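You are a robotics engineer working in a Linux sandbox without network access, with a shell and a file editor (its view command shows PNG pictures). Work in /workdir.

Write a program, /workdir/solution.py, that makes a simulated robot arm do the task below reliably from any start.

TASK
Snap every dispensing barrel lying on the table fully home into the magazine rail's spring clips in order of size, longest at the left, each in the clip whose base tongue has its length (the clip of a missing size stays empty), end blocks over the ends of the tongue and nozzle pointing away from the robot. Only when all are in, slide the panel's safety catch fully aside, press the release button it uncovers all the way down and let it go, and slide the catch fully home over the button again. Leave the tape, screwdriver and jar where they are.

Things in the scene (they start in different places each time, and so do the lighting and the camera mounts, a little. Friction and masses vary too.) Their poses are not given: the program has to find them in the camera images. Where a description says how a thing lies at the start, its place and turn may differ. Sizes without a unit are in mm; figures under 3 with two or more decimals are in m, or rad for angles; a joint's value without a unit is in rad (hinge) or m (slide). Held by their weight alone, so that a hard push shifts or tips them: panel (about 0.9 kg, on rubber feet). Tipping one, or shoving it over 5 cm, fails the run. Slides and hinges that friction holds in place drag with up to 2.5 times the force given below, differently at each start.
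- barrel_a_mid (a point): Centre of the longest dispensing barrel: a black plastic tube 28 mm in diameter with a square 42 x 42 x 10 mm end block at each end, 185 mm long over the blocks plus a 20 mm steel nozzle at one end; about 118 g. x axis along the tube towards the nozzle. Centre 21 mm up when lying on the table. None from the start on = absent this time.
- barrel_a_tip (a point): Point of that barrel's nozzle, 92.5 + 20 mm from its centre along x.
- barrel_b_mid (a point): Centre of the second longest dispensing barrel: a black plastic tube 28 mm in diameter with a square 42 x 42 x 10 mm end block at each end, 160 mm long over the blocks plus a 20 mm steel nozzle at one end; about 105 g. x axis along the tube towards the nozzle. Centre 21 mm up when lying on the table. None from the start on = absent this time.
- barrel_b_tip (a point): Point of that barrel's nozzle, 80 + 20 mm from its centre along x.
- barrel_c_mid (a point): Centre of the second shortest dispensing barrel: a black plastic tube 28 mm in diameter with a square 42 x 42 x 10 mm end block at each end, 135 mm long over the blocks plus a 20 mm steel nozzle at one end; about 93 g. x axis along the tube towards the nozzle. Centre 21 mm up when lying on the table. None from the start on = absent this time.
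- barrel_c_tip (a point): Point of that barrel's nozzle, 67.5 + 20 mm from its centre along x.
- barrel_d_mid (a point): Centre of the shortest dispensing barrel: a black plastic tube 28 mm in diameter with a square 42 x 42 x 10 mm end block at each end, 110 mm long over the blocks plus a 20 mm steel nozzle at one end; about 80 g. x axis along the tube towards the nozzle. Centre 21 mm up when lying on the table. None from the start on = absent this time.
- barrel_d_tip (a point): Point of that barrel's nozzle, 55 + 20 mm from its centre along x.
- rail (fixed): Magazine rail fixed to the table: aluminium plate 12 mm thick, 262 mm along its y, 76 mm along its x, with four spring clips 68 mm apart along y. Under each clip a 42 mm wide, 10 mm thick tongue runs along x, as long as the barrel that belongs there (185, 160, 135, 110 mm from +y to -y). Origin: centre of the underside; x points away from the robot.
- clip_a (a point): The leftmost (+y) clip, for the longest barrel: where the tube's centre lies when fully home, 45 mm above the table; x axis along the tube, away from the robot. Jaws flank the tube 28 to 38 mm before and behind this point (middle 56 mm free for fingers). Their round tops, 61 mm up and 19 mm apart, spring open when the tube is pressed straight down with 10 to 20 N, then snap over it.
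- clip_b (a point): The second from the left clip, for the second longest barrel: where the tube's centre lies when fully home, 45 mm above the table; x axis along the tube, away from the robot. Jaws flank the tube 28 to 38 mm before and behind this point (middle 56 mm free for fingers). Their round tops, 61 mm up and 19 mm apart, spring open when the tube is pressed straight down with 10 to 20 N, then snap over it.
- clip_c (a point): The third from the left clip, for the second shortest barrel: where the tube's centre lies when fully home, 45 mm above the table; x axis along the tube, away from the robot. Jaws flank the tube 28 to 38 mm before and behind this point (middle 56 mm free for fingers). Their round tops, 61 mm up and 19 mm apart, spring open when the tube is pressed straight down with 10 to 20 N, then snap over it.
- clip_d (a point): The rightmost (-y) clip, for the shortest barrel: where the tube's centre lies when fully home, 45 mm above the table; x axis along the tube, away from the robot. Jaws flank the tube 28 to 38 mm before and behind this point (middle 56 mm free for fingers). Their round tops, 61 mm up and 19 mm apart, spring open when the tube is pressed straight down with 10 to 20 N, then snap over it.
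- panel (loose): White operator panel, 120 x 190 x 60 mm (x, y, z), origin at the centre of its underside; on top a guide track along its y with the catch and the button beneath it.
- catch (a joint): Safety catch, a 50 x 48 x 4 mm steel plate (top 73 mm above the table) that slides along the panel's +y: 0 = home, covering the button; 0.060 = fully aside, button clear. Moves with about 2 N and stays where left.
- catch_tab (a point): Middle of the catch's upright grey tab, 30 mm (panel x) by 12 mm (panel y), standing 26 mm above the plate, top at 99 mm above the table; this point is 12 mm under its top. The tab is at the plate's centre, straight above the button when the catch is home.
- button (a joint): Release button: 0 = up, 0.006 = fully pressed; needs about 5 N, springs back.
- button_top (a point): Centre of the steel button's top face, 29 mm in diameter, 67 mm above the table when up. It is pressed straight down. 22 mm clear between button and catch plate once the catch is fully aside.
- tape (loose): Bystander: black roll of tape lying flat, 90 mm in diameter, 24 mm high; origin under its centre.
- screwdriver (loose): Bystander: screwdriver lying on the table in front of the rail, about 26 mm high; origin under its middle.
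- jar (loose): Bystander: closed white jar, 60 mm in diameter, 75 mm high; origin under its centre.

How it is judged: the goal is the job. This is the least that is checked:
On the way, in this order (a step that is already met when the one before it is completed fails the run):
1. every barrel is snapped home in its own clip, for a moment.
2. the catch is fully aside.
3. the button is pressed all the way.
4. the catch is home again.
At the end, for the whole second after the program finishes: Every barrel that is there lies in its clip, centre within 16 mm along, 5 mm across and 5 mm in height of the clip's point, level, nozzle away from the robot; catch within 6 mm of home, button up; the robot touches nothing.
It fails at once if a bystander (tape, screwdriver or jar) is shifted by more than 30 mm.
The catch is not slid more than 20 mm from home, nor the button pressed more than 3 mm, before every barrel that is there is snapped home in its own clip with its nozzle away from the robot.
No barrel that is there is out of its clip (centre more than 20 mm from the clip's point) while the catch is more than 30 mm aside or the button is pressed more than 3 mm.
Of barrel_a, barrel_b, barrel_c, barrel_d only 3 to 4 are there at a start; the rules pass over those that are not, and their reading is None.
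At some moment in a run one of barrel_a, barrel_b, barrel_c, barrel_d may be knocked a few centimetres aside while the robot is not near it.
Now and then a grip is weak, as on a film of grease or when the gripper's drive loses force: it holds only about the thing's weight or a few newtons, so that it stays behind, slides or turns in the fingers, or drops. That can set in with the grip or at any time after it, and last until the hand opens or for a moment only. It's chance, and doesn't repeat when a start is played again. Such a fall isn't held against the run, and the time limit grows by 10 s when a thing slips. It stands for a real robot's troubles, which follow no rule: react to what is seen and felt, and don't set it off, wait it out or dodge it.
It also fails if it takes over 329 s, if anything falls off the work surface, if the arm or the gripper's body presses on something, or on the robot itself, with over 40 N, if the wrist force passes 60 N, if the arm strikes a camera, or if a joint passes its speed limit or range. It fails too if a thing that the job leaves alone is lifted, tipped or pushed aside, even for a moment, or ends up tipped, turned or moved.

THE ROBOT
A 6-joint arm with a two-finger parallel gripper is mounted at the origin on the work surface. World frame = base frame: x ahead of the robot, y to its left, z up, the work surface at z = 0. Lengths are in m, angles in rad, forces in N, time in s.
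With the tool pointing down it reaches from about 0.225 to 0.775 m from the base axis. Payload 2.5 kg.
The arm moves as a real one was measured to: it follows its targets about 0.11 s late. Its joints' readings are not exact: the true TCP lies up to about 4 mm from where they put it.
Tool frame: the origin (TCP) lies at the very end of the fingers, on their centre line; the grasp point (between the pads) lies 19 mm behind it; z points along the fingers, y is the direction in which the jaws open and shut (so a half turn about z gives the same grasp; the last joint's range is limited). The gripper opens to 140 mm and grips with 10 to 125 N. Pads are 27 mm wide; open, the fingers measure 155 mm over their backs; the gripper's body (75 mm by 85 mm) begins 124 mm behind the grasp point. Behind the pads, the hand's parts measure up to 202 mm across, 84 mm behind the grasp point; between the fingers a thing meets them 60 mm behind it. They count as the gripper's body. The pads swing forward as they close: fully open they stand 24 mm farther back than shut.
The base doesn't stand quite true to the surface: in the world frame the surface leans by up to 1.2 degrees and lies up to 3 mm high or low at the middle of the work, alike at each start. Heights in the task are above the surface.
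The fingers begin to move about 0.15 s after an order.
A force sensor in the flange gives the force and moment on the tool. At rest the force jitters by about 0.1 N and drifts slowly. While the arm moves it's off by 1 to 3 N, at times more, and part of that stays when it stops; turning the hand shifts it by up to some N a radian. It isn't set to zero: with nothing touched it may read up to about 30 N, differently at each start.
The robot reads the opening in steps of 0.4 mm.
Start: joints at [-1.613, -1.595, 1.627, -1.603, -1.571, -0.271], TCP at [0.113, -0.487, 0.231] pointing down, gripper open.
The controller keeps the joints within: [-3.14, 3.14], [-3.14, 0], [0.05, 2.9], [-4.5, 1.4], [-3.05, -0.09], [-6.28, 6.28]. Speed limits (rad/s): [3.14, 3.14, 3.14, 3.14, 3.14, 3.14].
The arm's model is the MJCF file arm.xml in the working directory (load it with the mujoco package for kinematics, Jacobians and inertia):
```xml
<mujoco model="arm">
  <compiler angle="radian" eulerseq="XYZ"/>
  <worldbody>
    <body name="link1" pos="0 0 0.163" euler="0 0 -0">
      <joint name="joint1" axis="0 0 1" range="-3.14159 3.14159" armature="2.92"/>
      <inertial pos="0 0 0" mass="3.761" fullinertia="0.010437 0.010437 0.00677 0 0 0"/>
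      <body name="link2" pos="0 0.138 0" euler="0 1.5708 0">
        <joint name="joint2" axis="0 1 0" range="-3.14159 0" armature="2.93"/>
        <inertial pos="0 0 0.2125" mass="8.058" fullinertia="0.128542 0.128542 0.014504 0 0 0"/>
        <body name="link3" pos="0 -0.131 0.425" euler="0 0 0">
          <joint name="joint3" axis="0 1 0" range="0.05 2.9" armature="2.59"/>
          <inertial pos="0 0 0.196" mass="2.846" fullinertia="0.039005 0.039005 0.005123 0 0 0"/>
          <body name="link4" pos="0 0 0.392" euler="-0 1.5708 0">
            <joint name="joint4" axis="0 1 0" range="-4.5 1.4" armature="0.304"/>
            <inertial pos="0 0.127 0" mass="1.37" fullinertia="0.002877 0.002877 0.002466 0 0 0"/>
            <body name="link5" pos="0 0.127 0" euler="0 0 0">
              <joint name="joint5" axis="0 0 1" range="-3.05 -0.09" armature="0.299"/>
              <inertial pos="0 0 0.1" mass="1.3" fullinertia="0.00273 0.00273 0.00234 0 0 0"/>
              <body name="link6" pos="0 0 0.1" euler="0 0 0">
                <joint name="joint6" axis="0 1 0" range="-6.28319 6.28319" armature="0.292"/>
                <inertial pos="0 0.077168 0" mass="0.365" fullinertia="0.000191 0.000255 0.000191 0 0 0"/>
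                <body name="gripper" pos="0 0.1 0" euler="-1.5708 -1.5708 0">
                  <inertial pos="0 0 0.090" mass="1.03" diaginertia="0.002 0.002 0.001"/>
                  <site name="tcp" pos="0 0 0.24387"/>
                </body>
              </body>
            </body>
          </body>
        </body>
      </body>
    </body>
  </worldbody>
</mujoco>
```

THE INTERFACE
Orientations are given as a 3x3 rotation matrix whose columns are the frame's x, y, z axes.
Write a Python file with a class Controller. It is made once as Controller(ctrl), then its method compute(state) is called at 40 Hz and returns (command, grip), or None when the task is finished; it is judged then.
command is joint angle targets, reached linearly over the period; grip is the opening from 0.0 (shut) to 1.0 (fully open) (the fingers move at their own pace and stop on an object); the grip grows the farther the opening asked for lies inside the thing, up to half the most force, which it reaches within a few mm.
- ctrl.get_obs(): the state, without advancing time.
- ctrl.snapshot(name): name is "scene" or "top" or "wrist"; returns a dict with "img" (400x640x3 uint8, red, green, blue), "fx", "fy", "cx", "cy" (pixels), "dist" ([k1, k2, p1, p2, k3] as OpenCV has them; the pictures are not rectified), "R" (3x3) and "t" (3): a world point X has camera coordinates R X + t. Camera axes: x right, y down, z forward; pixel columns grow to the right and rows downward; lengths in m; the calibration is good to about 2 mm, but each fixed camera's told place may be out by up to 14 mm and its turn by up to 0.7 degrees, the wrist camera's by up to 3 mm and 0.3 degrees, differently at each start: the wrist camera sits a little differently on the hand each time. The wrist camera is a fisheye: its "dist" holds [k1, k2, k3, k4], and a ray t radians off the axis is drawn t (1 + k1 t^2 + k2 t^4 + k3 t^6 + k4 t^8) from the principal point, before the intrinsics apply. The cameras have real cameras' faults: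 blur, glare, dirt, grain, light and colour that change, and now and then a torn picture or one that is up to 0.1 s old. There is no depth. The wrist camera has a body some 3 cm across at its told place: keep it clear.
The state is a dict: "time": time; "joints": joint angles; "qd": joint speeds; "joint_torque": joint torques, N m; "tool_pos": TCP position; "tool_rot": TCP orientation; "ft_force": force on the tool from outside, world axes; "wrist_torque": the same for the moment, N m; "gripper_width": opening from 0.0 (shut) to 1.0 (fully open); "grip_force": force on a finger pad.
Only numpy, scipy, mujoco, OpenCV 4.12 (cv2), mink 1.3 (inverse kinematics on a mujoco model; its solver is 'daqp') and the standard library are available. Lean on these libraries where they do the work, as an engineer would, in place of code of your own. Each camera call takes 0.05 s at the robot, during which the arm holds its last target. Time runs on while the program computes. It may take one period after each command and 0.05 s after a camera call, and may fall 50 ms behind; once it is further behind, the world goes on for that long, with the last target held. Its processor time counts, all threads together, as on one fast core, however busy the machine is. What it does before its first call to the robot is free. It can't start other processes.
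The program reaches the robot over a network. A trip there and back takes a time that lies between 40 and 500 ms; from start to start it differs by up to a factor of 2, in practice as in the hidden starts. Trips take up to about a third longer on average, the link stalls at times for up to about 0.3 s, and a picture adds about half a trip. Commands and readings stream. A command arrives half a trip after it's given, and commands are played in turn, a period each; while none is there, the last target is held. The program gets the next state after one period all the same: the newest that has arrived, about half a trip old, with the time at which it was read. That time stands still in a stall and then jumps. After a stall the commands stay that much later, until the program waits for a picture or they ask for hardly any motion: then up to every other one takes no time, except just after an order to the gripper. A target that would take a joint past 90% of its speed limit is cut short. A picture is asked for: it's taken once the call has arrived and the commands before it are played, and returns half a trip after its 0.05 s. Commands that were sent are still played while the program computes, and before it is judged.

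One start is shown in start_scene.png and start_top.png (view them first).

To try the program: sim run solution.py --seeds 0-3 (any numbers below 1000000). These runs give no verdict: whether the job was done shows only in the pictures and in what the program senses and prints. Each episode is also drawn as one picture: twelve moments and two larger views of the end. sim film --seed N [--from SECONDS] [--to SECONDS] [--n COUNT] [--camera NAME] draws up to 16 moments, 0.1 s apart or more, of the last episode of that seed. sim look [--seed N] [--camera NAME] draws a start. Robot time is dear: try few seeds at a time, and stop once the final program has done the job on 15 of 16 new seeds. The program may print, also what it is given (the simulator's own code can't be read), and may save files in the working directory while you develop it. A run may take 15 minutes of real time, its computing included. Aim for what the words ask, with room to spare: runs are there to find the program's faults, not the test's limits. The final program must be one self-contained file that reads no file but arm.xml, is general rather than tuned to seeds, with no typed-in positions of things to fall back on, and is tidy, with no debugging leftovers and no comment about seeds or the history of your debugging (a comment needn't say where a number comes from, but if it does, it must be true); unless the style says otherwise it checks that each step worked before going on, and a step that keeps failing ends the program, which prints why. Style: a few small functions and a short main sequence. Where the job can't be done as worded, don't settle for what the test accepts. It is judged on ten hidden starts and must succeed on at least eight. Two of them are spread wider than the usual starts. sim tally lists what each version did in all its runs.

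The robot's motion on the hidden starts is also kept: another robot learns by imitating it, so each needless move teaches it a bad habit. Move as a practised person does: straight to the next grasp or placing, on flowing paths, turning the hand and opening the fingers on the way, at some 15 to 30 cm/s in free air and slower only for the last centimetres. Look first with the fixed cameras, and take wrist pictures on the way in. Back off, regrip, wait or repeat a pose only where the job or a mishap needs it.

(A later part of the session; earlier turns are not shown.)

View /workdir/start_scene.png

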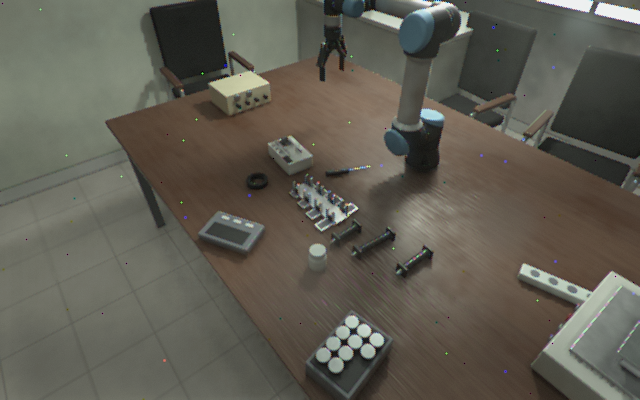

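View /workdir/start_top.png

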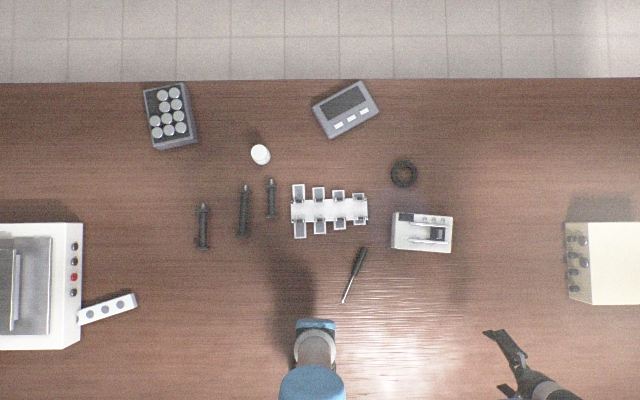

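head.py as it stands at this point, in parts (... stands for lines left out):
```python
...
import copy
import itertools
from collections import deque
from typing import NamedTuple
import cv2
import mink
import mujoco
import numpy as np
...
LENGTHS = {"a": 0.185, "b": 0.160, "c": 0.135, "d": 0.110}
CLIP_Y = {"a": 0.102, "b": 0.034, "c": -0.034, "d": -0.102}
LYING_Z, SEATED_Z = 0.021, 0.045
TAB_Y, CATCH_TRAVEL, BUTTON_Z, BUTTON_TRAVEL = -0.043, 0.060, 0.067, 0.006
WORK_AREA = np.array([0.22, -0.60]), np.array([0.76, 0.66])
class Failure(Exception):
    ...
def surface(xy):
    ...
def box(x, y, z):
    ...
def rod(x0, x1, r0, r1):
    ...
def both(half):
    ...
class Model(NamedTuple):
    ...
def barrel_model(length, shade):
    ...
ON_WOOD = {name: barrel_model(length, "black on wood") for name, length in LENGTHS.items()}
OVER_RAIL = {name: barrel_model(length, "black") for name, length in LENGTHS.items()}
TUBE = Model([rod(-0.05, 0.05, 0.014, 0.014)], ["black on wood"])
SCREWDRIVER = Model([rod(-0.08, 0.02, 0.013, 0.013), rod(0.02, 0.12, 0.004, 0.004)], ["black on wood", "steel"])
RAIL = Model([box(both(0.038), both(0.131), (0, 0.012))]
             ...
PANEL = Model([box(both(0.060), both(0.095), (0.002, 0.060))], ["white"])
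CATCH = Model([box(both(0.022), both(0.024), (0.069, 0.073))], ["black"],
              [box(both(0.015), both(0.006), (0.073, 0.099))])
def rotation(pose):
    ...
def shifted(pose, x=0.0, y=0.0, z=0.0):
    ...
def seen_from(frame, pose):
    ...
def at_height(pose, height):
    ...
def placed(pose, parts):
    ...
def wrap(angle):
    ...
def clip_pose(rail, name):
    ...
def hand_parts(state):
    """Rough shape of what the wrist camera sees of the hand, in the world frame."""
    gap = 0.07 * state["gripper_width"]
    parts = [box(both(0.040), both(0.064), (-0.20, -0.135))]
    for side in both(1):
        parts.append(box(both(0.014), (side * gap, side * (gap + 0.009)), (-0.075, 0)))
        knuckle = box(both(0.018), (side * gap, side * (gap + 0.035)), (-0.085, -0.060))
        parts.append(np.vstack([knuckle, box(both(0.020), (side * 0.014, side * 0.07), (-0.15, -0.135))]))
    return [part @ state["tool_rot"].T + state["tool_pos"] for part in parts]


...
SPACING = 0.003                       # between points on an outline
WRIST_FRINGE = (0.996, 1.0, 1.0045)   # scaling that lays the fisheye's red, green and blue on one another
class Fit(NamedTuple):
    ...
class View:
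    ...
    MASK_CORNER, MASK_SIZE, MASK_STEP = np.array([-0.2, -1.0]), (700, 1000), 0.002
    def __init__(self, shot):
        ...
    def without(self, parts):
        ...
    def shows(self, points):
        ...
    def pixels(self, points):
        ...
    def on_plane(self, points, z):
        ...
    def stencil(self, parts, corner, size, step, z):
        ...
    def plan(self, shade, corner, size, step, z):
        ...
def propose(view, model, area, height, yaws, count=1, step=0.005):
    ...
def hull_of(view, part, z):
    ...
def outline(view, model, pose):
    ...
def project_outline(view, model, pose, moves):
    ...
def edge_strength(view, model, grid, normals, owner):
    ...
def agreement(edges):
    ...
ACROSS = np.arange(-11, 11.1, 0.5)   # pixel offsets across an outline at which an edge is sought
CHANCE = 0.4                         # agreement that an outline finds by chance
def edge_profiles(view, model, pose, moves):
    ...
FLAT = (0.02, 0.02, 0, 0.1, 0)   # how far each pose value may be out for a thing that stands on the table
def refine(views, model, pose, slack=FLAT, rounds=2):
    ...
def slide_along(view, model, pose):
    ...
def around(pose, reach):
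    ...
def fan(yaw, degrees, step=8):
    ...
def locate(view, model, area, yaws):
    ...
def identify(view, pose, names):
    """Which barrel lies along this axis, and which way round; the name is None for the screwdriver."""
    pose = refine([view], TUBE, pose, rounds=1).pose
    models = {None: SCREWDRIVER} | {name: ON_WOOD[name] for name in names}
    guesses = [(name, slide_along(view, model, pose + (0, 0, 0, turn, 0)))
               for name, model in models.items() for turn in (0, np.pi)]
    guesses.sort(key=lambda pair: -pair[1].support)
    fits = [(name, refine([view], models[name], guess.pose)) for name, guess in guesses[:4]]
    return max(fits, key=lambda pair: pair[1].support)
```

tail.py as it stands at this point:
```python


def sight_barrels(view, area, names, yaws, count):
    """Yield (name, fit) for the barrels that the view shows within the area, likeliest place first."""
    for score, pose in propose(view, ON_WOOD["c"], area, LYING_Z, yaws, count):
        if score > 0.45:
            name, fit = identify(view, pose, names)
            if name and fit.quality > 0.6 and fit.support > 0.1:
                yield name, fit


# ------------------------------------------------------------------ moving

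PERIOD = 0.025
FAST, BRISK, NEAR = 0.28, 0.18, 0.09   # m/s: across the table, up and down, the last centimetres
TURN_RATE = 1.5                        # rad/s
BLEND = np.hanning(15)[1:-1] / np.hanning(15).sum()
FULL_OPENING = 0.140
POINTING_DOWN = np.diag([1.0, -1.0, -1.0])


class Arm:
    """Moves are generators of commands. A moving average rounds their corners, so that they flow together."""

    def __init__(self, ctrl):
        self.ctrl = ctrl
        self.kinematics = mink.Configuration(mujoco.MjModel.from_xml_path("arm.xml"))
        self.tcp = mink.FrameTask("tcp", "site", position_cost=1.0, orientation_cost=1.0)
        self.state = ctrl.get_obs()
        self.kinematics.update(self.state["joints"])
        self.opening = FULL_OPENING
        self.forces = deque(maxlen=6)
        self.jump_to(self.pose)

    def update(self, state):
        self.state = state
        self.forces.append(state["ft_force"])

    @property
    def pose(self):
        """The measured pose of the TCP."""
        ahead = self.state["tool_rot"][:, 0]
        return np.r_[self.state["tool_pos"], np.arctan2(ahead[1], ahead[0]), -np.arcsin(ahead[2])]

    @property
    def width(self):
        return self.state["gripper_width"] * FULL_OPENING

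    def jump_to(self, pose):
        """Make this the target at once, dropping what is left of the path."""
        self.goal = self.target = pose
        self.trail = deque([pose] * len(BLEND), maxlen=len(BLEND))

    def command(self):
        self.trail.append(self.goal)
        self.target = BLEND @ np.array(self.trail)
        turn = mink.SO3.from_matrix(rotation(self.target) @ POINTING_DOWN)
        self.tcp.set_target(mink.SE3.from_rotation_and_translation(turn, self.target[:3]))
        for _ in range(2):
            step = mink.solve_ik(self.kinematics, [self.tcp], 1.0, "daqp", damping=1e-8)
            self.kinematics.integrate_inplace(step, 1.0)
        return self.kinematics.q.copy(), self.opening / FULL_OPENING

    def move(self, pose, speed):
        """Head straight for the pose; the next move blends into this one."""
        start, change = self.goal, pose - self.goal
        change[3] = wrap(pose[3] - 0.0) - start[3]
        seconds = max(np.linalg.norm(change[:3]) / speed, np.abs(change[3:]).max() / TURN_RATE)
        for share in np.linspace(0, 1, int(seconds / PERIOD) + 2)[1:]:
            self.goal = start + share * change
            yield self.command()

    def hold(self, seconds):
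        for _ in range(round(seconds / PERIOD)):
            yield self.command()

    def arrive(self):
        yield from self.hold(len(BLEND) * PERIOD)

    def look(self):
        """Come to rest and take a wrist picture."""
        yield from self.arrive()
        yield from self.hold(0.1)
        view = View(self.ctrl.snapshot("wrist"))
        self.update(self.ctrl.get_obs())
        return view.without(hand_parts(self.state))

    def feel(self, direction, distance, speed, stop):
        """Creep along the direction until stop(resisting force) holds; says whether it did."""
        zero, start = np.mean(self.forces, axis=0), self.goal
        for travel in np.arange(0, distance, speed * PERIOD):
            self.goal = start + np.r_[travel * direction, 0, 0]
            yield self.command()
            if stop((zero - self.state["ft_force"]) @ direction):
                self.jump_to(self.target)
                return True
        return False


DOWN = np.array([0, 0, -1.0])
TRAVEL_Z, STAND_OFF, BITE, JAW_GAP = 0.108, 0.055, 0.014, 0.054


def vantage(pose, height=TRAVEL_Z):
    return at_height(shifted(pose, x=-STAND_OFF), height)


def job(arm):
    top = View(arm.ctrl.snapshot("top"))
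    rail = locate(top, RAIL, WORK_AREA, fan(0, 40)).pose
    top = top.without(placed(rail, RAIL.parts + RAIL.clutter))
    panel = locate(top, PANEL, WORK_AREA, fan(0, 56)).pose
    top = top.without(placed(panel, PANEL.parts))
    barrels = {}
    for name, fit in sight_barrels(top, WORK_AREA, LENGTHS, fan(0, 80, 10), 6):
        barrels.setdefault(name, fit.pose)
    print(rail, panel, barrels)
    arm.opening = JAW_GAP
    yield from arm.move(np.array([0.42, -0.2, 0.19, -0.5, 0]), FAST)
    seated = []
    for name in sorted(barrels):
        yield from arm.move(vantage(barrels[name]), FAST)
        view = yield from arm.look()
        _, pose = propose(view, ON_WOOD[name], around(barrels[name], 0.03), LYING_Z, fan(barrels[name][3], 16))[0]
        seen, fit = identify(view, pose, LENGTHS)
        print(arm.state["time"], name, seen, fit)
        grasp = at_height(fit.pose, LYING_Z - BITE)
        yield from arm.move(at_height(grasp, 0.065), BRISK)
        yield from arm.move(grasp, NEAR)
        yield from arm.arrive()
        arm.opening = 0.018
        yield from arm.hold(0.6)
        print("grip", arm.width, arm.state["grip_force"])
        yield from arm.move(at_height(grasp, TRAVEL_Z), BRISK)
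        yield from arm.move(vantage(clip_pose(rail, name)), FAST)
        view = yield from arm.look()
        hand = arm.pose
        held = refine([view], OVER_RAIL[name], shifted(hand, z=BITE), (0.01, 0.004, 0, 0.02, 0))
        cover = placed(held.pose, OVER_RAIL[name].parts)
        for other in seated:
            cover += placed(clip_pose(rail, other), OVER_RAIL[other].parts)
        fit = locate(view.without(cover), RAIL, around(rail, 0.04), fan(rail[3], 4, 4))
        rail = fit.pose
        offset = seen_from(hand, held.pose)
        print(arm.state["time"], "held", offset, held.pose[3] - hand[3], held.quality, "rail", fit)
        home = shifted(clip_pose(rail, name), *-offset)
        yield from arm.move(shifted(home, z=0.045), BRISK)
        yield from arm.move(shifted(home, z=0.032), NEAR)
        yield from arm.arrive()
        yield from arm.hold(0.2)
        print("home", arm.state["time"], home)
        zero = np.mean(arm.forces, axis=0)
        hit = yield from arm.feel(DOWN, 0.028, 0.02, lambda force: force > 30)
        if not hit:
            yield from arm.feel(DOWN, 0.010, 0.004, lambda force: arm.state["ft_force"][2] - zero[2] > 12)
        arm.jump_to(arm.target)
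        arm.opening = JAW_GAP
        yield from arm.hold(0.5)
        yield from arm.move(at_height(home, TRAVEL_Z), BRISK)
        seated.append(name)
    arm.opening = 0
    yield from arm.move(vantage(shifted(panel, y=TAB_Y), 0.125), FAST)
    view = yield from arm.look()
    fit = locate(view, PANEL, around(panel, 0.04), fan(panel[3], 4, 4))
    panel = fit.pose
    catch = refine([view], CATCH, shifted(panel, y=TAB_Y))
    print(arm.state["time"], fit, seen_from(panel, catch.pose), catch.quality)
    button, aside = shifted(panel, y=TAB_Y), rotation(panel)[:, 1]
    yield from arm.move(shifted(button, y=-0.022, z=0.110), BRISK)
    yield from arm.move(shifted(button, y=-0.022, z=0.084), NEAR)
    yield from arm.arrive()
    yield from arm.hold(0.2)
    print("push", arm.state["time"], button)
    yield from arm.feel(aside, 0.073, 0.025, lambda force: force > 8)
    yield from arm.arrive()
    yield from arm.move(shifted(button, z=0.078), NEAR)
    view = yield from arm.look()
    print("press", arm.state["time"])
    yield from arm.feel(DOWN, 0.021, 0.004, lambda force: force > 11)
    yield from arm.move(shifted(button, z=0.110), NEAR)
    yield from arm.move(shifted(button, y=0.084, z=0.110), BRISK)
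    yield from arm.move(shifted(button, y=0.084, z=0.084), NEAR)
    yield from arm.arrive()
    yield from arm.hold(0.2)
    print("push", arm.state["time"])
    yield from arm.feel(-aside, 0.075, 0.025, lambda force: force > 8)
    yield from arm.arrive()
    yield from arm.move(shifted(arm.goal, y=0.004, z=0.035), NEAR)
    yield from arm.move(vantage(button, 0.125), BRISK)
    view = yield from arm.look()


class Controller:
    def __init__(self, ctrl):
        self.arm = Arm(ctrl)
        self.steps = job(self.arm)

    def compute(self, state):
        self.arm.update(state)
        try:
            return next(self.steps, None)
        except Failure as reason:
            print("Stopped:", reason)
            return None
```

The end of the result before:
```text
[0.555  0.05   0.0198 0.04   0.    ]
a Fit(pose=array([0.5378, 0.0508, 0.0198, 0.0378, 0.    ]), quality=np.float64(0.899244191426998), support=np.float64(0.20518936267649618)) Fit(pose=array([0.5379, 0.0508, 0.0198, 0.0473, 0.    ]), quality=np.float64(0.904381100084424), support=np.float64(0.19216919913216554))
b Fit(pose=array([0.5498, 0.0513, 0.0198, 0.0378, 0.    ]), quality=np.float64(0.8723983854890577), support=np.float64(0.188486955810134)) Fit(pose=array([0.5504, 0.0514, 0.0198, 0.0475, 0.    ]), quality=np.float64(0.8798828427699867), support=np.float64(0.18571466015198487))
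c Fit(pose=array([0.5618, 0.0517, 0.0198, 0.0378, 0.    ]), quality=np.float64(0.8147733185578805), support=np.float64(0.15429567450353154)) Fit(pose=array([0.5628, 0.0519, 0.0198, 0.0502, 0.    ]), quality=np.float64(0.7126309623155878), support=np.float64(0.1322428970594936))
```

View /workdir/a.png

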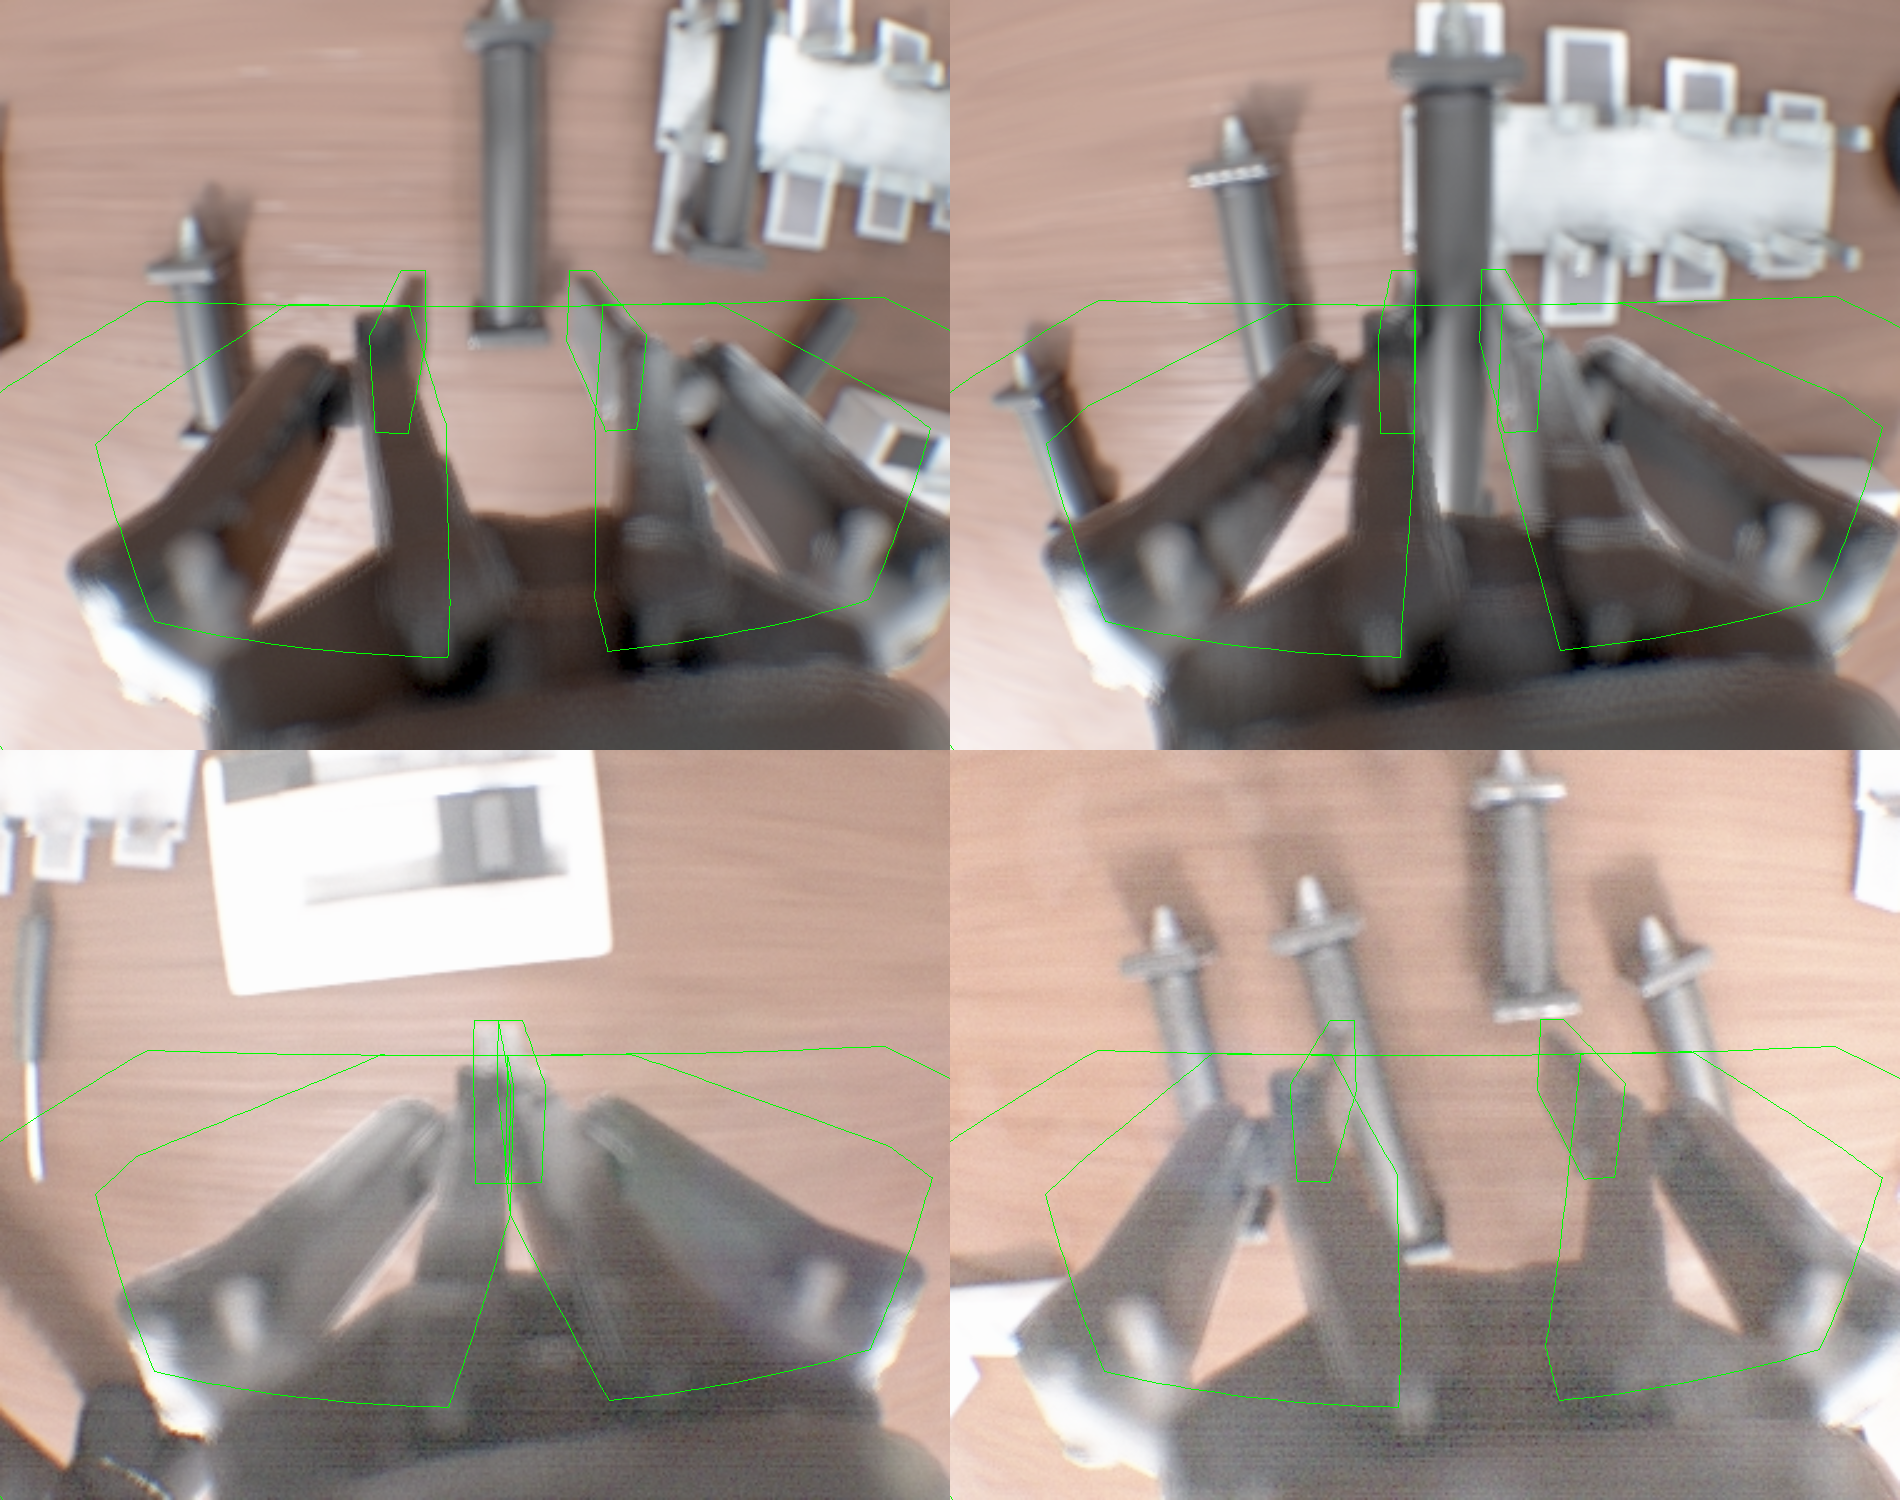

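```bash
cd /workdir; python - <<'E'
s=open('head.py').read()
a=s.index("    parts = [box(both(0.040)");b=s.index("    return [part @ state")
s=s[:a]+'''    parts = [box((-0.060, 0.022), both(0.064), (-0.20, -0.16))]
    for side in both(1):
        parts.append(box(both(0.014), (side * gap, side * (gap + 0.011)), (-0.065, 0)))
        knuckle = box(both(0.013), (side * gap, side * (gap + 0.035)), (-0.085, -0.060))
        parts.append(np.vstack([knuckle, box(both(0.018), (side * 0.007, side * 0.075), (-0.165, -0.145))]))
'''+s[b:]
s=s.replace('''    guesses.sort(key=lambda pair: -pair[1].support)
    fits = [(name, refine([view], models[name], guess.pose)) for name, guess in guesses[:4]]
''','''    guesses.sort(key=lambda pair: -pair[1].support)
    fits = [(name, refine([view], models[name], guess.pose)) for name, guess in guesses[:3]]
''')
open('head.py','w').write(s)
E
cat > tail.py <<'E'


# ------------------------------------------------------------------ finding the things

FREE = (0.02, 0.02, 0.02, 0.1, 0.15)   # slack for a barrel that may lie on top of something


class Scene:
    """What is known of the things' places."""

    def __init__(self, rail, panel):
        self.rail, self.panel = rail, panel
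        self.rail_support = 0.0   # how much wrist-camera evidence the rail's pose rests on
        self.loose, self.seated = {}, []

    @property
    def unseated(self):
        return [name for name in LENGTHS if name not in self.seated]

    def seated_parts(self):
        return [part for name in self.seated for part in placed(clip_pose(self.rail, name), ON_WOOD[name].parts)]

    def fixed_parts(self):
        return placed(self.rail, RAIL.parts + RAIL.clutter) + placed(self.panel, PANEL.parts) + self.seated_parts()

    def add(self, name, pose):
        """Note a barrel unless one is known there; if its size is taken, it gets the nearest free one."""
        free = [other for other in self.unseated if other not in self.loose]
        if free and not any(overlap(pose, other) for other in self.loose.values()):
            self.loose[min(free, key=lambda other: abs(LENGTHS[other] - LENGTHS[name]))] = pose


def overlap(pose, other):
    along, across, _ = np.abs(seen_from(pose, other))
    return along < 0.09 and across < 0.03


def facing_away(pose):
    return pose + (0, 0, 0, np.pi * (np.cos(pose[3]) < 0), 0)


def sight_barrels(view, area, names, count):
    """Yield (name, fit) for the barrels that lie flat within the area, likeliest place first."""
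    for score, pose in propose(view, ON_WOOD["c"], area, LYING_Z, fan(0, 90, 10)[1:], count):
        if score > 0.45:
            name, fit = identify(view, pose, names)
            if name and fit.quality > 0.62 and fit.support > 0.1:
                yield name, fit


def read_fixed_camera(ctrl, camera):
    view = View(ctrl.snapshot(camera))
    rail = locate(view, RAIL, WORK_AREA, fan(0, 40))
    view = view.without(placed(rail.pose, RAIL.parts + RAIL.clutter))
    panel = locate(view, PANEL, WORK_AREA, fan(0, 56))
    view = view.without(placed(panel.pose, PANEL.parts))
    sightings = []
    for name, fit in sight_barrels(view, WORK_AREA, LENGTHS, 7):
        trust_nozzle = camera == "top" and fit.quality > 0.75
        sightings.append((name, fit if trust_nozzle else fit._replace(pose=facing_away(fit.pose))))
        if len({name for name, fit in sightings if fit.quality > 0.72}) == len(LENGTHS):
            break
    return rail, panel, sightings


def survey(ctrl):
    """A first look with the top camera, and with the scene camera if that leaves any doubt."""
    readings = []
    for camera in ("top", "scene", "top", "scene"):
        readings.append(read_fixed_camera(ctrl, camera))
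        rail = max((reading[0] for reading in readings), key=lambda fit: fit.quality)
        panel = max((reading[1] for reading in readings), key=lambda fit: fit.quality)
        scene = Scene(rail.pose, panel.pose)
        sightings = [(fit.quality, name, fit.pose + np.r_[(rail.pose - own_rail.pose)[:2], 0, 0, 0])
                     for own_rail, _, seen in readings if own_rail.quality > 0.6 for name, fit in seen]
        for quality, name, pose in sorted(sightings, key=lambda sighting: -sighting[0]):
            if quality > 0.7 or len(scene.loose) < 3:
                scene.add(name, pose)
        wanted = 4 if len(readings) == 1 else 3 if len(readings) == 2 else 1
        if min(rail.quality, panel.quality) > 0.6 and len(scene.loose) >= wanted:
            return scene
    raise Failure("the fixed cameras do not show the rail, the panel and the barrels")


def note_overlooked_barrels(view, scene):
    known = [part for name, pose in scene.loose.items() for part in placed(pose, ON_WOOD[name].parts)]
    view = view.without(scene.fixed_parts() + known)
    for name, fit in sight_barrels(view, WORK_AREA, scene.unseated, 2):
        if fit.quality > 0.72 and fit.support > 0.12:
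            scene.add(name, facing_away(fit.pose))


def spot_lying(view, scene, name):
    """The barrel near where it was seen, or a few centimetres off if it was knocked: (its true name, fit)."""
    expected, there = scene.loose[name], None
    view = view.without(scene.fixed_parts())
    places = propose(view, ON_WOOD[name], around(expected, 0.08), LYING_Z, fan(expected[3], 50, 10), 3)
    for _, pose in sorted(places, key=lambda place: (place[0] < 0.45, np.linalg.norm(seen_from(expected, place[1])))):
        seen, fit = identify(view, pose, scene.unseated)
        if seen and fit.quality > 0.6 and fit.support > 0.08:
            if seen == name:
                return seen, fit
            if there is None and overlap(expected, fit.pose):
                there = seen, fit
    return there or (name, None)


def spot_fallen(views, scene, name, area):
    """A barrel that may lie anyhow within the area of the last view, on the rail too; None if it isn't seen."""
    others = scene.seated_parts()
    for other in set(scene.loose) - {name}:
        _, pose = propose(views[-1], ON_WOOD[other], around(scene.loose[other], 0.03), LYING_Z,
                          fan(scene.loose[other][3], 8))[0]
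        fit = refine(views[-1:], ON_WOOD[other], pose)
        if fit.quality > 0.7:
            others += placed(fit.pose, ON_WOOD[other].parts)
    views = [view.without(others) for view in views]
    fits = []
    for model, height in ((ON_WOOD[name], LYING_Z), (OVER_RAIL[name], SEATED_Z), (OVER_RAIL[name], PERCHED_Z)):
        for _, pose in propose(views[-1], model, area, height, fan(0, 90, 10)[1:], 2):
            pose = refine(views[-1:], model, pose, rounds=1).pose
            for turn in (0, np.pi):
                guess = slide_along(views[-1], model, pose + (0, 0, 0, turn, 0)).pose
                fits.append(refine(views, model, guess, FREE, rounds=3))
    fits = [fit for fit in fits if fit.pose[2] - surface(fit.pose) > 0.008 and fit.quality > 0.58]
    return max(fits, key=lambda fit: fit.support, default=None)


def in_full_view(view, name, pose):
    """Whether the camera is over the barrel and sees both its ends, so that its length is certain."""
    ends = placed(pose, [box(both(LENGTHS[name] / 2), both(0.01), (0.021,))])[0]
    return view.shows(ends).all() and np.linalg.norm(view.eye[:2] - pose[:2]) < 0.07


def room_beside(view, pose):
    """Distance from the barrel's axis to the nearest thing that a finger could land on."""
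    sideways = np.arange(0, 0.045, 0.001)
    spots = view.pixels(placed(pose, [box(np.arange(-0.016, 0.017, 0.004), np.r_[sideways, -sideways], (0.005,))])[0])
    redness = cv2.remap(view.channels["steel"], np.float32(spots.reshape(-1, len(sideways), 2)), None, cv2.INTER_LINEAR)
    tube, wood = np.median(redness[:, :10]), np.percentile(redness[:, 20:], 80)
    taken = (redness[:, 20:] < (tube + wood) / 2).sum(0) > 1
    return sideways[20 + taken.argmax()] if taken.any() else sideways[-1]


def spot_held(view, name, hand):
    """Fit of the barrel in the fingers, where it may have slid or turned."""
    model, expected = OVER_RAIL[name], shifted(hand, z=BITE)
    level = refine([view], model, slide_along(view, model, expected).pose, (0.01, 0.004, 0, 0.02, 0))
    if level.quality > 0.68:
        return level
    turned = [refine([view], model, expected + (0, 0, 0, 0, pitch), (0.005, 0.004, 0.003, 0.02, 0.15))
              for pitch in (-0.75, -0.5, -0.25, 0.25, 0.5, 0.75)]
    best = max(turned, key=lambda fit: fit.quality)
    return best if best.quality > level.quality + 0.1 else level


def update_rail(view, scene):
    """Average a wrist picture's fit into the rail's pose."""
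    view = view.without(scene.seated_parts())
    if scene.rail_support:
        fit = refine([view], RAIL, scene.rail, (0.004, 0.004, 0, 0.02, 0))
    else:
        fit = locate(view, RAIL, around(scene.rail, 0.05), fan(scene.rail[3], 4, 4))
    if fit.quality > 0.6:
        scene.rail_support += fit.support
        scene.rail = at_height(scene.rail + (fit.pose - scene.rail) * fit.support / scene.rail_support, 0)
    return fit


def spot_panel(view, scene):
    """Update the panel's pose and return how far aside the catch is; None if they aren't seen."""
    panel = locate(view, PANEL, around(scene.panel, 0.04), fan(scene.panel[3], 4, 4))
    catch = max((refine([view], CATCH, shifted(panel.pose, y=TAB_Y + aside), (0.002, 0.005, 0, 0, 0), rounds=1)
                 for aside in np.linspace(0, CATCH_TRAVEL, 5)), key=lambda fit: fit.support)
    DBG("panel", panel, seen_from(panel.pose, catch.pose), catch.quality, catch.support)
    if min(panel.quality, catch.quality) < 0.55:
        return None
    scene.panel = panel.pose
    return seen_from(panel.pose, catch.pose)[1] - TAB_Y


# ------------------------------------------------------------------ moving

PERIOD = 0.025
FAST, BRISK, NEAR = 0.28, 0.20, 0.10   # m/s: across the table, up and down, the last centimetres
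TURN_RATE = 1.5                        # rad/s
BLEND = np.hanning(15)[1:-1] / np.hanning(15).sum()
BLEND_TIME = len(BLEND) * PERIOD
FULL_OPENING = 0.140
POINTING_DOWN = np.diag([1.0, -1.0, -1.0])
DOWN = np.array([0.0, 0.0, -1.0])


def along(direction, distance):
    return np.r_[direction * distance, 0, 0]


class Arm:
    """Moves are generators of commands. A moving average rounds their corners, so that they flow together."""

    def __init__(self, ctrl):
        self.ctrl = ctrl
        self.kinematics = mink.Configuration(mujoco.MjModel.from_xml_path("arm.xml"))
        self.tcp = mink.FrameTask("tcp", "site", position_cost=1.0, orientation_cost=1.0)
        self.forces = deque(maxlen=4)
        self.update(ctrl.get_obs())
        self.kinematics.update(self.state["joints"])
        self.opening = FULL_OPENING
        self.jump_to(self.pose)
        self.tare()

    def update(self, state):
        self.state = state
        self.forces.append(state["ft_force"])

    @property
    def pose(self):
        """The measured pose of the TCP."""
        ahead = self.state["tool_rot"][:, 0]
        return np.r_[self.state["tool_pos"], np.arctan2(ahead[1], ahead[0]), -np.arcsin(ahead[2])]

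    @property
    def width(self):
        return self.state["gripper_width"] * FULL_OPENING

    def tare(self):
        self.zero = np.mean(self.forces, axis=0)

    def resistance(self, direction):
        return (self.zero - self.state["ft_force"]) @ direction

    def jump_to(self, pose):
        """Make this the target at once, dropping what is left of the path."""
        self.goal = self.target = pose
        self.trail = deque([pose] * len(BLEND), maxlen=len(BLEND))

    def command(self):
        self.trail.append(self.goal)
        self.target = BLEND @ np.array(self.trail)
        turn = mink.SO3.from_matrix(rotation(self.target) @ POINTING_DOWN)
        self.tcp.set_target(mink.SE3.from_rotation_and_translation(turn, self.target[:3]))
        for _ in range(2):
            step = mink.solve_ik(self.kinematics, [self.tcp], 1.0, "daqp", damping=1e-5)
            self.kinematics.integrate_inplace(step, 1.0)
        return self.kinematics.q.copy(), self.opening / FULL_OPENING

    def move(self, pose, speed, unless=lambda: False):
        """Head straight for the pose, unless the condition arises; the next move blends into this one."""
        start, change = self.goal, pose - self.goal
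        change[3] = wrap(change[3])
        if abs(start[3] + change[3]) > 4:   # the long way round, to stay within the last joint's range
            change[3] -= 2 * np.pi * np.sign(change[3])
        seconds = max(np.linalg.norm(change[:3]) / speed, np.abs(change[3:]).max() / TURN_RATE)
        for share in np.linspace(0, 1, int(seconds / PERIOD) + 2)[1:]:
            if unless():
                return
            self.goal = start + share * change
            yield self.command()

    def travel(self, pose, unless=lambda: False):
        """Cross the table, bending round the arm's own base if need be."""
        path = np.linspace(self.goal, pose, 21)
        path[:, 3] = self.goal[3] + np.linspace(0, wrap(pose[3] - self.goal[3]), 21)
        reach = np.hypot(path[:, 0], path[:, 1])
        if reach.min() < min(0.3, reach[0], reach[-1]) - 0.01:
            via = path[reach.argmin()]
            via[:2] *= 0.32 / reach.min()
            yield from self.move(via, FAST, unless)
        yield from self.move(pose, FAST, unless)

    def hold(self, seconds, until=lambda: False):
        for _ in range(round(seconds / PERIOD)):
            if until():
                return
            yield self.command()

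    def ease_in(self, pose, direction, speed):
        """Reach the pose heading along the direction, slowed to the speed at which creep() goes on."""
        overrun = along(direction, speed * BLEND_TIME / 2)
        yield from self.move(pose - overrun, NEAR)
        yield from self.move(pose + overrun, speed)

    def creep(self, direction, speed, force=None):
        """One unblended step. Given a force, the target never leads the arm by more than would exert it,
        which bounds the force on a hard stop however late the readings are."""
        step = speed * PERIOD
        if force:
            stiffness = 6000 / (self.target[:2] @ self.target[:2])   # N/m downwards, as touching the table showed
            step = np.clip(force / stiffness - (self.target - self.pose)[:3] @ direction, 0, step)
        self.jump_to(self.target + along(direction, step))
        return self.command()

    def relax(self):
        """Stop pressing down."""
        self.jump_to(np.r_[self.target[:2], max(self.target[2], self.pose[2]), self.target[3:]])

    def feel_down(self, z):
        """Lower gently to the height z; False if something is in the way."""
        self.tare()
        for _ in range(int(15 / PERIOD)):
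            if self.target[2] <= z:
                return True
            if self.resistance(DOWN) > 15:
                break
            yield self.creep(DOWN, 0.02, force=40)
        self.relax()
        return False

    def look(self):
        """Come to rest and take a wrist picture."""
        yield from self.hold(BLEND_TIME + 0.1)
        view = View(self.ctrl.snapshot("wrist"))
        for _ in range(self.forces.maxlen):
            self.update(self.ctrl.get_obs())
        self.tare()
        return view.without(hand_parts(self.state))


class HardStop:
    """Tells a hard stop from a spring by how steeply the force rises with the travel."""

    def __init__(self, arm, direction):
        self.arm, self.direction, self.history = arm, direction, []

    def felt(self):
        depth, force = self.arm.pose[:3] @ self.direction, self.arm.resistance(self.direction)
        self.history.append((depth, force))
        return force - min(before for place, before in self.history if place > depth - 0.0008) > 6


# ------------------------------------------------------------------ the barrels

TRAVEL_Z, CLEAR_Z = 0.108, 0.088   # fingertip heights: crossing the table, and just clear of the jar and the rail
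STAND_OFF = 0.055                  # with the hand this far short of a thing, the wrist camera is above it
JAW_GAP, SQUEEZE = 0.054, 0.018    # openings asked for to pass over a tube and to grip it
TRIES = 6


def vantage(pose, height=TRAVEL_Z):
    return at_height(shifted(at_height(pose, 0), x=-STAND_OFF), height)


def lies_in_clip(scene, name, pose, height):
    """Whether the barrel lies over its own clip, the right way round, at this height."""
    clip = at_height(clip_pose(scene.rail, name), height)
    return (np.abs(seen_from(clip, pose)) < (0.007, 0.006, 0.010)).all() and abs(wrap(pose[3] - clip[3])) < 0.15


def find_lying(arm, scene, name):
    """Go over a barrel that should lie flat and measure it: (true name, view); no view if it isn't there."""
    for _ in range(3):
        yield from arm.travel(vantage(scene.loose[name]))
        view = yield from arm.look()
        seen, fit = spot_lying(view, scene, name)
        DBG("lying", name, seen, fit)
        if fit is None:
            break
        if seen in scene.loose:
            scene.loose[name] = scene.loose[seen]
        else:
            del scene.loose[name]
        name, scene.loose[seen] = seen, at_height(fit.pose, LYING_Z)
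        if in_full_view(view, name, fit.pose):
            if len(scene.loose) < len(scene.unseated):
                note_overlooked_barrels(view, scene)
            return name, view
    return name, None


def find_fallen(arm, scene, name):
    """Look for a barrel after a mishap, from ever higher up, and go over it; returns the last view or None."""
    views, height, reach = [], TRAVEL_Z + 0.012, 0.12
    for _ in range(TRIES):
        yield from arm.travel(vantage(scene.loose[name], height))
        views = [*views[-1:], (yield from arm.look())]
        fit = spot_fallen(views, scene, name, around(scene.loose[name], reach))
        DBG("fallen", name, fit)
        if fit is None:
            height, reach = min(height + 0.08, 0.28), reach + 0.1
            scene.loose[name] = facing_away(scene.loose[name])
            continue
        flat = fit.pose[2] - surface(fit.pose) < LYING_Z + 0.007 and abs(fit.pose[4]) < 0.1
        scene.loose[name] = at_height(refine(views[-1:], ON_WOOD[name], at_height(fit.pose, LYING_Z)).pose,
                                      LYING_Z) if flat else fit.pose
        if height < 0.15 and in_full_view(views[-1], name, fit.pose):
            return views[-1]
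        height, reach = TRAVEL_Z + 0.012, 0.05
    return None


def grasp(arm, pose, room):
    """Take the barrel by its middle, feeling the way down if there is little room; says whether it is held."""
    hand = shifted(pose, z=-BITE)
    arm.opening = np.clip(2 * (room - 0.012), 0.040, JAW_GAP)
    yield from arm.move(hand + along(DOWN, -0.055), BRISK)
    if room > 0.032 and np.allclose(pose, at_height(pose, LYING_Z)):
        yield from arm.move(hand, NEAR * 1.3)
    else:
        yield from arm.move(hand + along(DOWN, -0.035), NEAR)
        yield from arm.hold(BLEND_TIME + 0.2)
        yield from arm.feel_down(hand[2])
    yield from arm.hold(BLEND_TIME - 0.1)
    arm.opening = SQUEEZE
    yield from arm.hold(0.9, until=lambda: arm.state["grip_force"] > 40)
    DBG("grip", arm.width, arm.state["grip_force"], room)
    return SQUEEZE + 0.003 < arm.width < 0.034


def let_go(arm, opening):
    """Open the fingers and lift them clear."""
    arm.opening = opening
    yield from arm.hold(0.6, until=lambda: arm.width > 0.031)
    yield from arm.move(at_height(arm.goal, max(CLEAR_Z, arm.goal[2] + 0.03)), BRISK)


def put_down(arm, place):
    """Lay a badly held barrel back on the table."""
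    yield from arm.move(at_height(arm.goal, 0.14), BRISK)
    yield from arm.travel(at_height(place, 0.14))
    yield from arm.move(at_height(place, TRAVEL_Z), NEAR)
    yield from arm.hold(BLEND_TIME + 0.2)
    yield from arm.feel_down(place[2] - BITE + 0.002)
    yield from let_go(arm, JAW_GAP)


def press_home(arm, home, careful):
    """Press the held barrel through the jaws; says whether it was felt to snap and then to bottom."""
    speed, stop = 0.028, HardStop(arm, DOWN)
    bottom, peak, snapped = home[2], 0.0, False
    for _ in range(int(15 / PERIOD)):
        force = arm.resistance(DOWN)
        if peak <= 4 < force:
            bottom = arm.pose[2] - SNAP_TRAVEL
        peak = max(peak, force)
        snapped |= peak > 6 and force < 0.4 * peak
        bottomed = stop.felt() and snapped
        if bottomed or force > 28 or arm.target[2] < max(home[2] - 0.012, bottom - 0.008):
            break
        near_bottom = arm.target[2] < max(bottom, home[2]) + 0.002
        yield arm.creep(DOWN, speed, 30 if near_bottom else 42 if careful else None)
    DBG("press", bottomed, "peak %.1f force %.1f bottom %.4f at %.4f" % (peak, force, bottom - home[2], arm.pose[2] - home[2]))
    arm.relax()
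    return bottomed


def carry(arm, scene, name):
    """Bring the held barrel over its clip: the TCP's pose for it to be home, and whether that is certain.
    The pose is None if the barrel was lost or sits badly in the fingers."""
    def lost():
        return arm.width < SQUEEZE + 0.002

    yield from arm.move(at_height(arm.goal, max(CLEAR_Z + 0.01, arm.goal[2] + 0.03)), BRISK)
    yield from arm.travel(vantage(clip_pose(scene.rail, name)), unless=lost)
    for _ in range(3):
        if lost():
            break
        view = yield from arm.look()
        held = spot_held(view, name, arm.pose)
        fit = update_rail(view.without(placed(held.pose, OVER_RAIL[name].parts)), scene)
        offset = seen_from(arm.pose, held.pose)
        DBG("held", offset, held.pose[3:] - arm.pose[3:], round(held.quality, 2), "rail", fit)
        certain = held.quality > 0.55
        if lost() or certain and (abs(offset[0]) > 0.011 or abs(held.pose[4]) > 0.15):
            break
        if scene.rail_support:
            return shifted(clip_pose(scene.rail, name), *-(offset if certain else np.array([0, 0, BITE]))), certain
        yield from arm.move(shifted(arm.goal, x=-0.02, y=0.03, z=0.02), BRISK)
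    return None, False


def load_barrel(arm, scene, name):
    """Get one barrel home, looking for it afresh after every mishap."""
    name, view = yield from find_lying(arm, scene, name)
    spare_place = scene.loose[name]
    for _ in range(TRIES):
        view = view or (yield from find_fallen(arm, scene, name))
        if view is None:
            raise Failure(f"barrel {name} cannot be found")
        pose, clip = scene.loose[name], clip_pose(scene.rail, name)
        if lies_in_clip(scene, name, pose, SEATED_Z):
            break
        perched = lies_in_clip(scene, name, pose, PERCHED_Z)
        if perched:
            pose = at_height(shifted(clip, x=seen_from(clip, pose)[0]), PERCHED_Z)
        held = yield from grasp(arm, pose, room_beside(view, pose))
        view = None
        if held and perched:
            arm.tare()
            home, certain = at_height(pose, SEATED_Z - BITE), False
        elif held:
            home, certain = yield from carry(arm, scene, name)
            if home is None and arm.width < SQUEEZE + 0.002:
                print(f"Barrel {name} slipped from the fingers.")
                scene.loose[name], arm.opening = at_height(arm.pose, LYING_Z), JAW_GAP
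                continue
            if home is None:
                print(f"Barrel {name} has shifted in the fingers.")
                yield from put_down(arm, spare_place)
                scene.loose[name] = spare_place
                continue
            yield from arm.move(shifted(home, z=0.055 if certain else 0.075), BRISK)
            yield from arm.ease_in(shifted(home, z=0.032 if certain else 0.065), DOWN, 0.028)
        if held:
            snapped = yield from press_home(arm, home, careful=not certain)
            scene.loose[name] = clip_pose(scene.rail, name)
        yield from let_go(arm, JAW_GAP)
        if held and snapped:
            break
    else:
        raise Failure(f"barrel {name} is still not home after {TRIES} tries")
    del scene.loose[name]
    scene.seated.append(name)


# ------------------------------------------------------------------ the panel

PUSH_Z, OVER_TAB_Z = 0.084, 0.112   # fingertip heights: against the tab, and clear above it
TAB_REACH = 0.0135                  # from the tab's middle to the TCP when the shut fingers touch it


def over_button(scene, aside=0.0, height=0.0):
    return at_height(shifted(scene.panel, y=TAB_Y + aside), height)


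def read_catch(arm, scene):
    """How far aside the catch is, seen from here or failing that from higher up."""
    for _ in range(3):
        aside = spot_panel((yield from arm.look()), scene)
        if aside is not None:
            return aside
        yield from arm.move(shifted(arm.goal, z=0.03), BRISK)
        yield from arm.move(shifted(arm.goal, x=-0.025), BRISK)
    raise Failure("the wrist camera does not show the panel and its catch")


def push_catch(arm, scene, start, end):
    """Set the shut fingers down beside the tab and push it up to its stop."""
    side = np.sign(end - start)
    direction = side * rotation(scene.panel)[:, 1]
    beside = start - side * (TAB_REACH + 0.009)
    yield from arm.move(over_button(scene, beside, OVER_TAB_Z), BRISK)
    yield from arm.move(over_button(scene, beside, PUSH_Z), NEAR)
    yield from arm.hold(0.15)
    touching = over_button(scene, end - side * TAB_REACH, PUSH_Z)
    yield from arm.move(touching - along(direction, 0.02), 0.07)
    yield from arm.ease_in(touching - along(direction, 0.006), direction, 0.015)
    drag = max(np.mean([(arm.zero - force) @ direction for force in arm.forces]), 2.0)
    DBG("push", touching, drag)
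    while (touching - arm.target)[:3] @ direction > -0.006 and arm.resistance(direction) < drag + 3:
        yield arm.creep(direction, 0.015)
    DBG("pushed", (arm.pose - touching)[:3] @ direction, arm.resistance(direction))


def press_button(arm, scene):
    """Press the button until it bottoms and let it go; says whether it went all the way down."""
    top, stop = over_button(scene, height=BUTTON_Z), HardStop(arm, DOWN)
    yield from arm.ease_in(top + along(DOWN, -0.001), DOWN, 0.015)
    for _ in range(int(8 / PERIOD)):
        bottomed = stop.felt() and arm.resistance(DOWN) > 11
        if bottomed or arm.resistance(DOWN) > 22 or arm.target[2] < top[2] - BUTTON_TRAVEL - 0.006:
            break
        yield arm.creep(DOWN, 0.015, force=28)
    depth = top[2] - arm.pose[2]
    DBG("button", bottomed, depth, arm.resistance(DOWN))
    yield from arm.hold(0.1)
    yield from arm.move(at_height(arm.goal, OVER_TAB_Z), NEAR)
    return bottomed and depth > BUTTON_TRAVEL - 0.004


def work_panel(arm, scene, aside):
    for _ in range(3):
        yield from push_catch(arm, scene, aside, CATCH_TRAVEL)
        yield from arm.move(over_button(scene, height=PUSH_Z), NEAR)
        aside = yield from read_catch(arm, scene)
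        if aside > CATCH_TRAVEL - 0.003:
            break
        yield from arm.move(at_height(arm.goal, OVER_TAB_Z), BRISK)
    else:
        raise Failure("the catch will not slide fully aside")
    for _ in range(3):
        if (yield from press_button(arm, scene)):
            break
    else:
        raise Failure("the button will not go all the way down")
    for _ in range(3):
        yield from push_catch(arm, scene, aside, 0.0)
        yield from arm.move(over_button(scene, TAB_REACH + 0.006, OVER_TAB_Z), NEAR)
        aside = yield from read_catch(arm, scene)
        if aside < 0.003:
            return
    raise Failure("the catch will not slide home")


def job(arm):
    scene = survey(arm.ctrl)
    DBG(scene.rail, scene.panel, scene.loose)
    arm.opening = JAW_GAP
    while scene.loose:
        yield from load_barrel(arm, scene, min(scene.loose))
    arm.opening = 0.0
    yield from arm.move(at_height(arm.goal, TRAVEL_Z), BRISK)
    yield from arm.travel(vantage(over_button(scene), 0.125))
    aside = yield from read_catch(arm, scene)
    yield from work_panel(arm, scene, aside)
    print("Done: barrels", ", ".join(scene.seated), "are home, the button was pressed and the catch is shut.")


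class Controller:
    def __init__(self, ctrl):
        self.arm = Arm(ctrl)
        self.steps = job(self.arm)

    def compute(self, state):
        self.arm.update(state)
        try:
            return next(self.steps, None)
        except Failure as reason:
            print("Stopped:", reason)
            return None
E
sed -i 's/^LYING_Z, SEATED_Z = .*/LYING_Z, SEATED_Z, PERCHED_Z = 0.021, 0.045, 0.070   # a tube'"'"'s axis: on the table, home, on top of the jaws\nSNAP_TRAVEL = 0.0225   # from where the jaws resist with 4 N to home\nBITE = 0.014           # how far the fingertips reach below a held tube'"'"'s axis/' head.py
cat >> devtail.py <<'E'
_now = [0]
def DBG(*a):
    f = lambda x: 'Fit(%s q%.2f s%.3f)' % x if isinstance(x, Fit) else '%.4f' % x if isinstance(x, float) else x
    print('%.1f' % _now[0], *map(f, a))
_upd = Arm.update
def _update(s, st): _now[0] = st['time']; _upd(s, st)
Arm.update = _update
E
cat head.py tail.py devtail.py > dev.py; sim run dev.py --seeds 13
```

```text
seed 13: ran (49.07 s, 0.38 s of it while the program computed)
  peaks (forces smoothed over 0.04 s; joint_speed as a share of its limit): {'wrist_N': 15.73, 'joint_speed': 0.26}
  printed:
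    data/run_216940399973.pkl
    0.0 [ 0.6141 -0.1516 -0.0015 -0.0733  0.    ] [ 0.3537 -0.2547 -0.0059 -0.262   0.    ] {'a': array([0.5592, 0.1443, 0.0208, 0.0614, 0.    ]), 'b': array([0.5636, 0.061 , 0.02  , 0.0378, 0.    ]), 'd': array([0.467 , 0.2299, 0.0197, 0.0716, 0.    ]), 'c': array([0.5153, 0.4143, 0.0215, 0.0662, 0.    ])}
    3.6 lying a a Fit([0.544  0.1338 0.0202 0.0617 0.    ] q0.83 s0.229)
    5.0 grip 0.0245 62.5289 0.0440
    6.6 held [-0.0024  0.0004  0.014 ] [-0.011  0.   ] 0.7600 rail Fit([ 0.6011 -0.1618 -0.0017 -0.0778  0.    ] q0.74 s0.262)
    8.8 press True peak 9.1 force 5.8 bottom 0.0019 at 0.0004
    10.5 lying b b Fit([0.5498 0.0514 0.0198 0.044  0.    ] q0.84 s0.211)
    11.9 grip 0.0245 62.4896 0.0440
    13.6 held [-0.0027  0.0006  0.014 ] [-0.0132  0.    ] 0.6600 rail Fit([ 0.6007 -0.1603 -0.0017 -0.0751  0.    ] q0.78 s0.302)
    15.9 press True peak 8.2 force 7.4 bottom 0.0009 at 0.0003
    19.0 lying c c Fit([0.5015 0.4018 0.0211 0.0439 0.    ] q0.85 s0.194)
    20.3 grip 0.0245 62.2747 0.0440
    23.5 held [-0.0022  0.001   0.014 ] [-0.0099  0.    ] 0.7000 rail Fit([ 0.6009 -0.1594 -0.0017 -0.0727  0.    ] q0.77 s0.235)
    25.7 press True peak 8.1 force 8.1 bottom 0.0009 at 0.0005
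    28.5 lying d d Fit([0.4519 0.2174 0.0194 0.0831 0.    ] q0.80 s0.150)
    29.8 grip 0.0245 62.1158 0.0440
    32.6 held [-0.0001  0.0004  0.014 ] [-0.0121  0.    ] 0.6000 rail Fit([ 0.6006 -0.1578 -0.0017 -0.0704  0.    ] q0.73 s0.137)
    34.8 press True peak 9.6 force 9.6 bottom 0.0002 at 0.0002
    37.1 panel Fit([ 0.3436 -0.2607 -0.0061 -0.2577  0.    ] q0.80 s0.281) [-0.0018 -0.0417  0.    ] 0.8441 0.1039
    39.0 push [ 0.3445 -0.2573  0.078  -0.2577  0.    ] 2.0000
    39.8 pushed 0.0009 4.0775
    41.0 panel Fit([ 0.3464 -0.2518 -0.006  -0.2588  0.    ] q0.83 s0.205) [-0.0037  0.0126  0.    ] 0.7521 0.0613
    42.4 push [ 0.3473 -0.2484  0.0781 -0.2588  0.    ] 2.0000
    43.2 pushed 0.0036 4.2422
    44.3 panel Fit([ 0.3488 -0.2425 -0.0059 -0.2622  0.    ] q0.82 s0.199) [-0.004   0.0132  0.    ] 0.7189 0.0555
    45.7 push [ 0.3497 -0.2391  0.0782 -0.2622  0.    ] 2.0000
    46.5 pushed 0.0035 4.1820
    47.6 panel Fit([ 0.3513 -0.2335 -0.0058 -0.2668  0.    ] q0.84 s0.207) [-0.0041  0.0133  0.    ] 0.7194 0.0565
    Stopped: the catch will not slide fully aside
seed 13 drawn, picture: /workdir/pics/film_16_13.png
1 run
```

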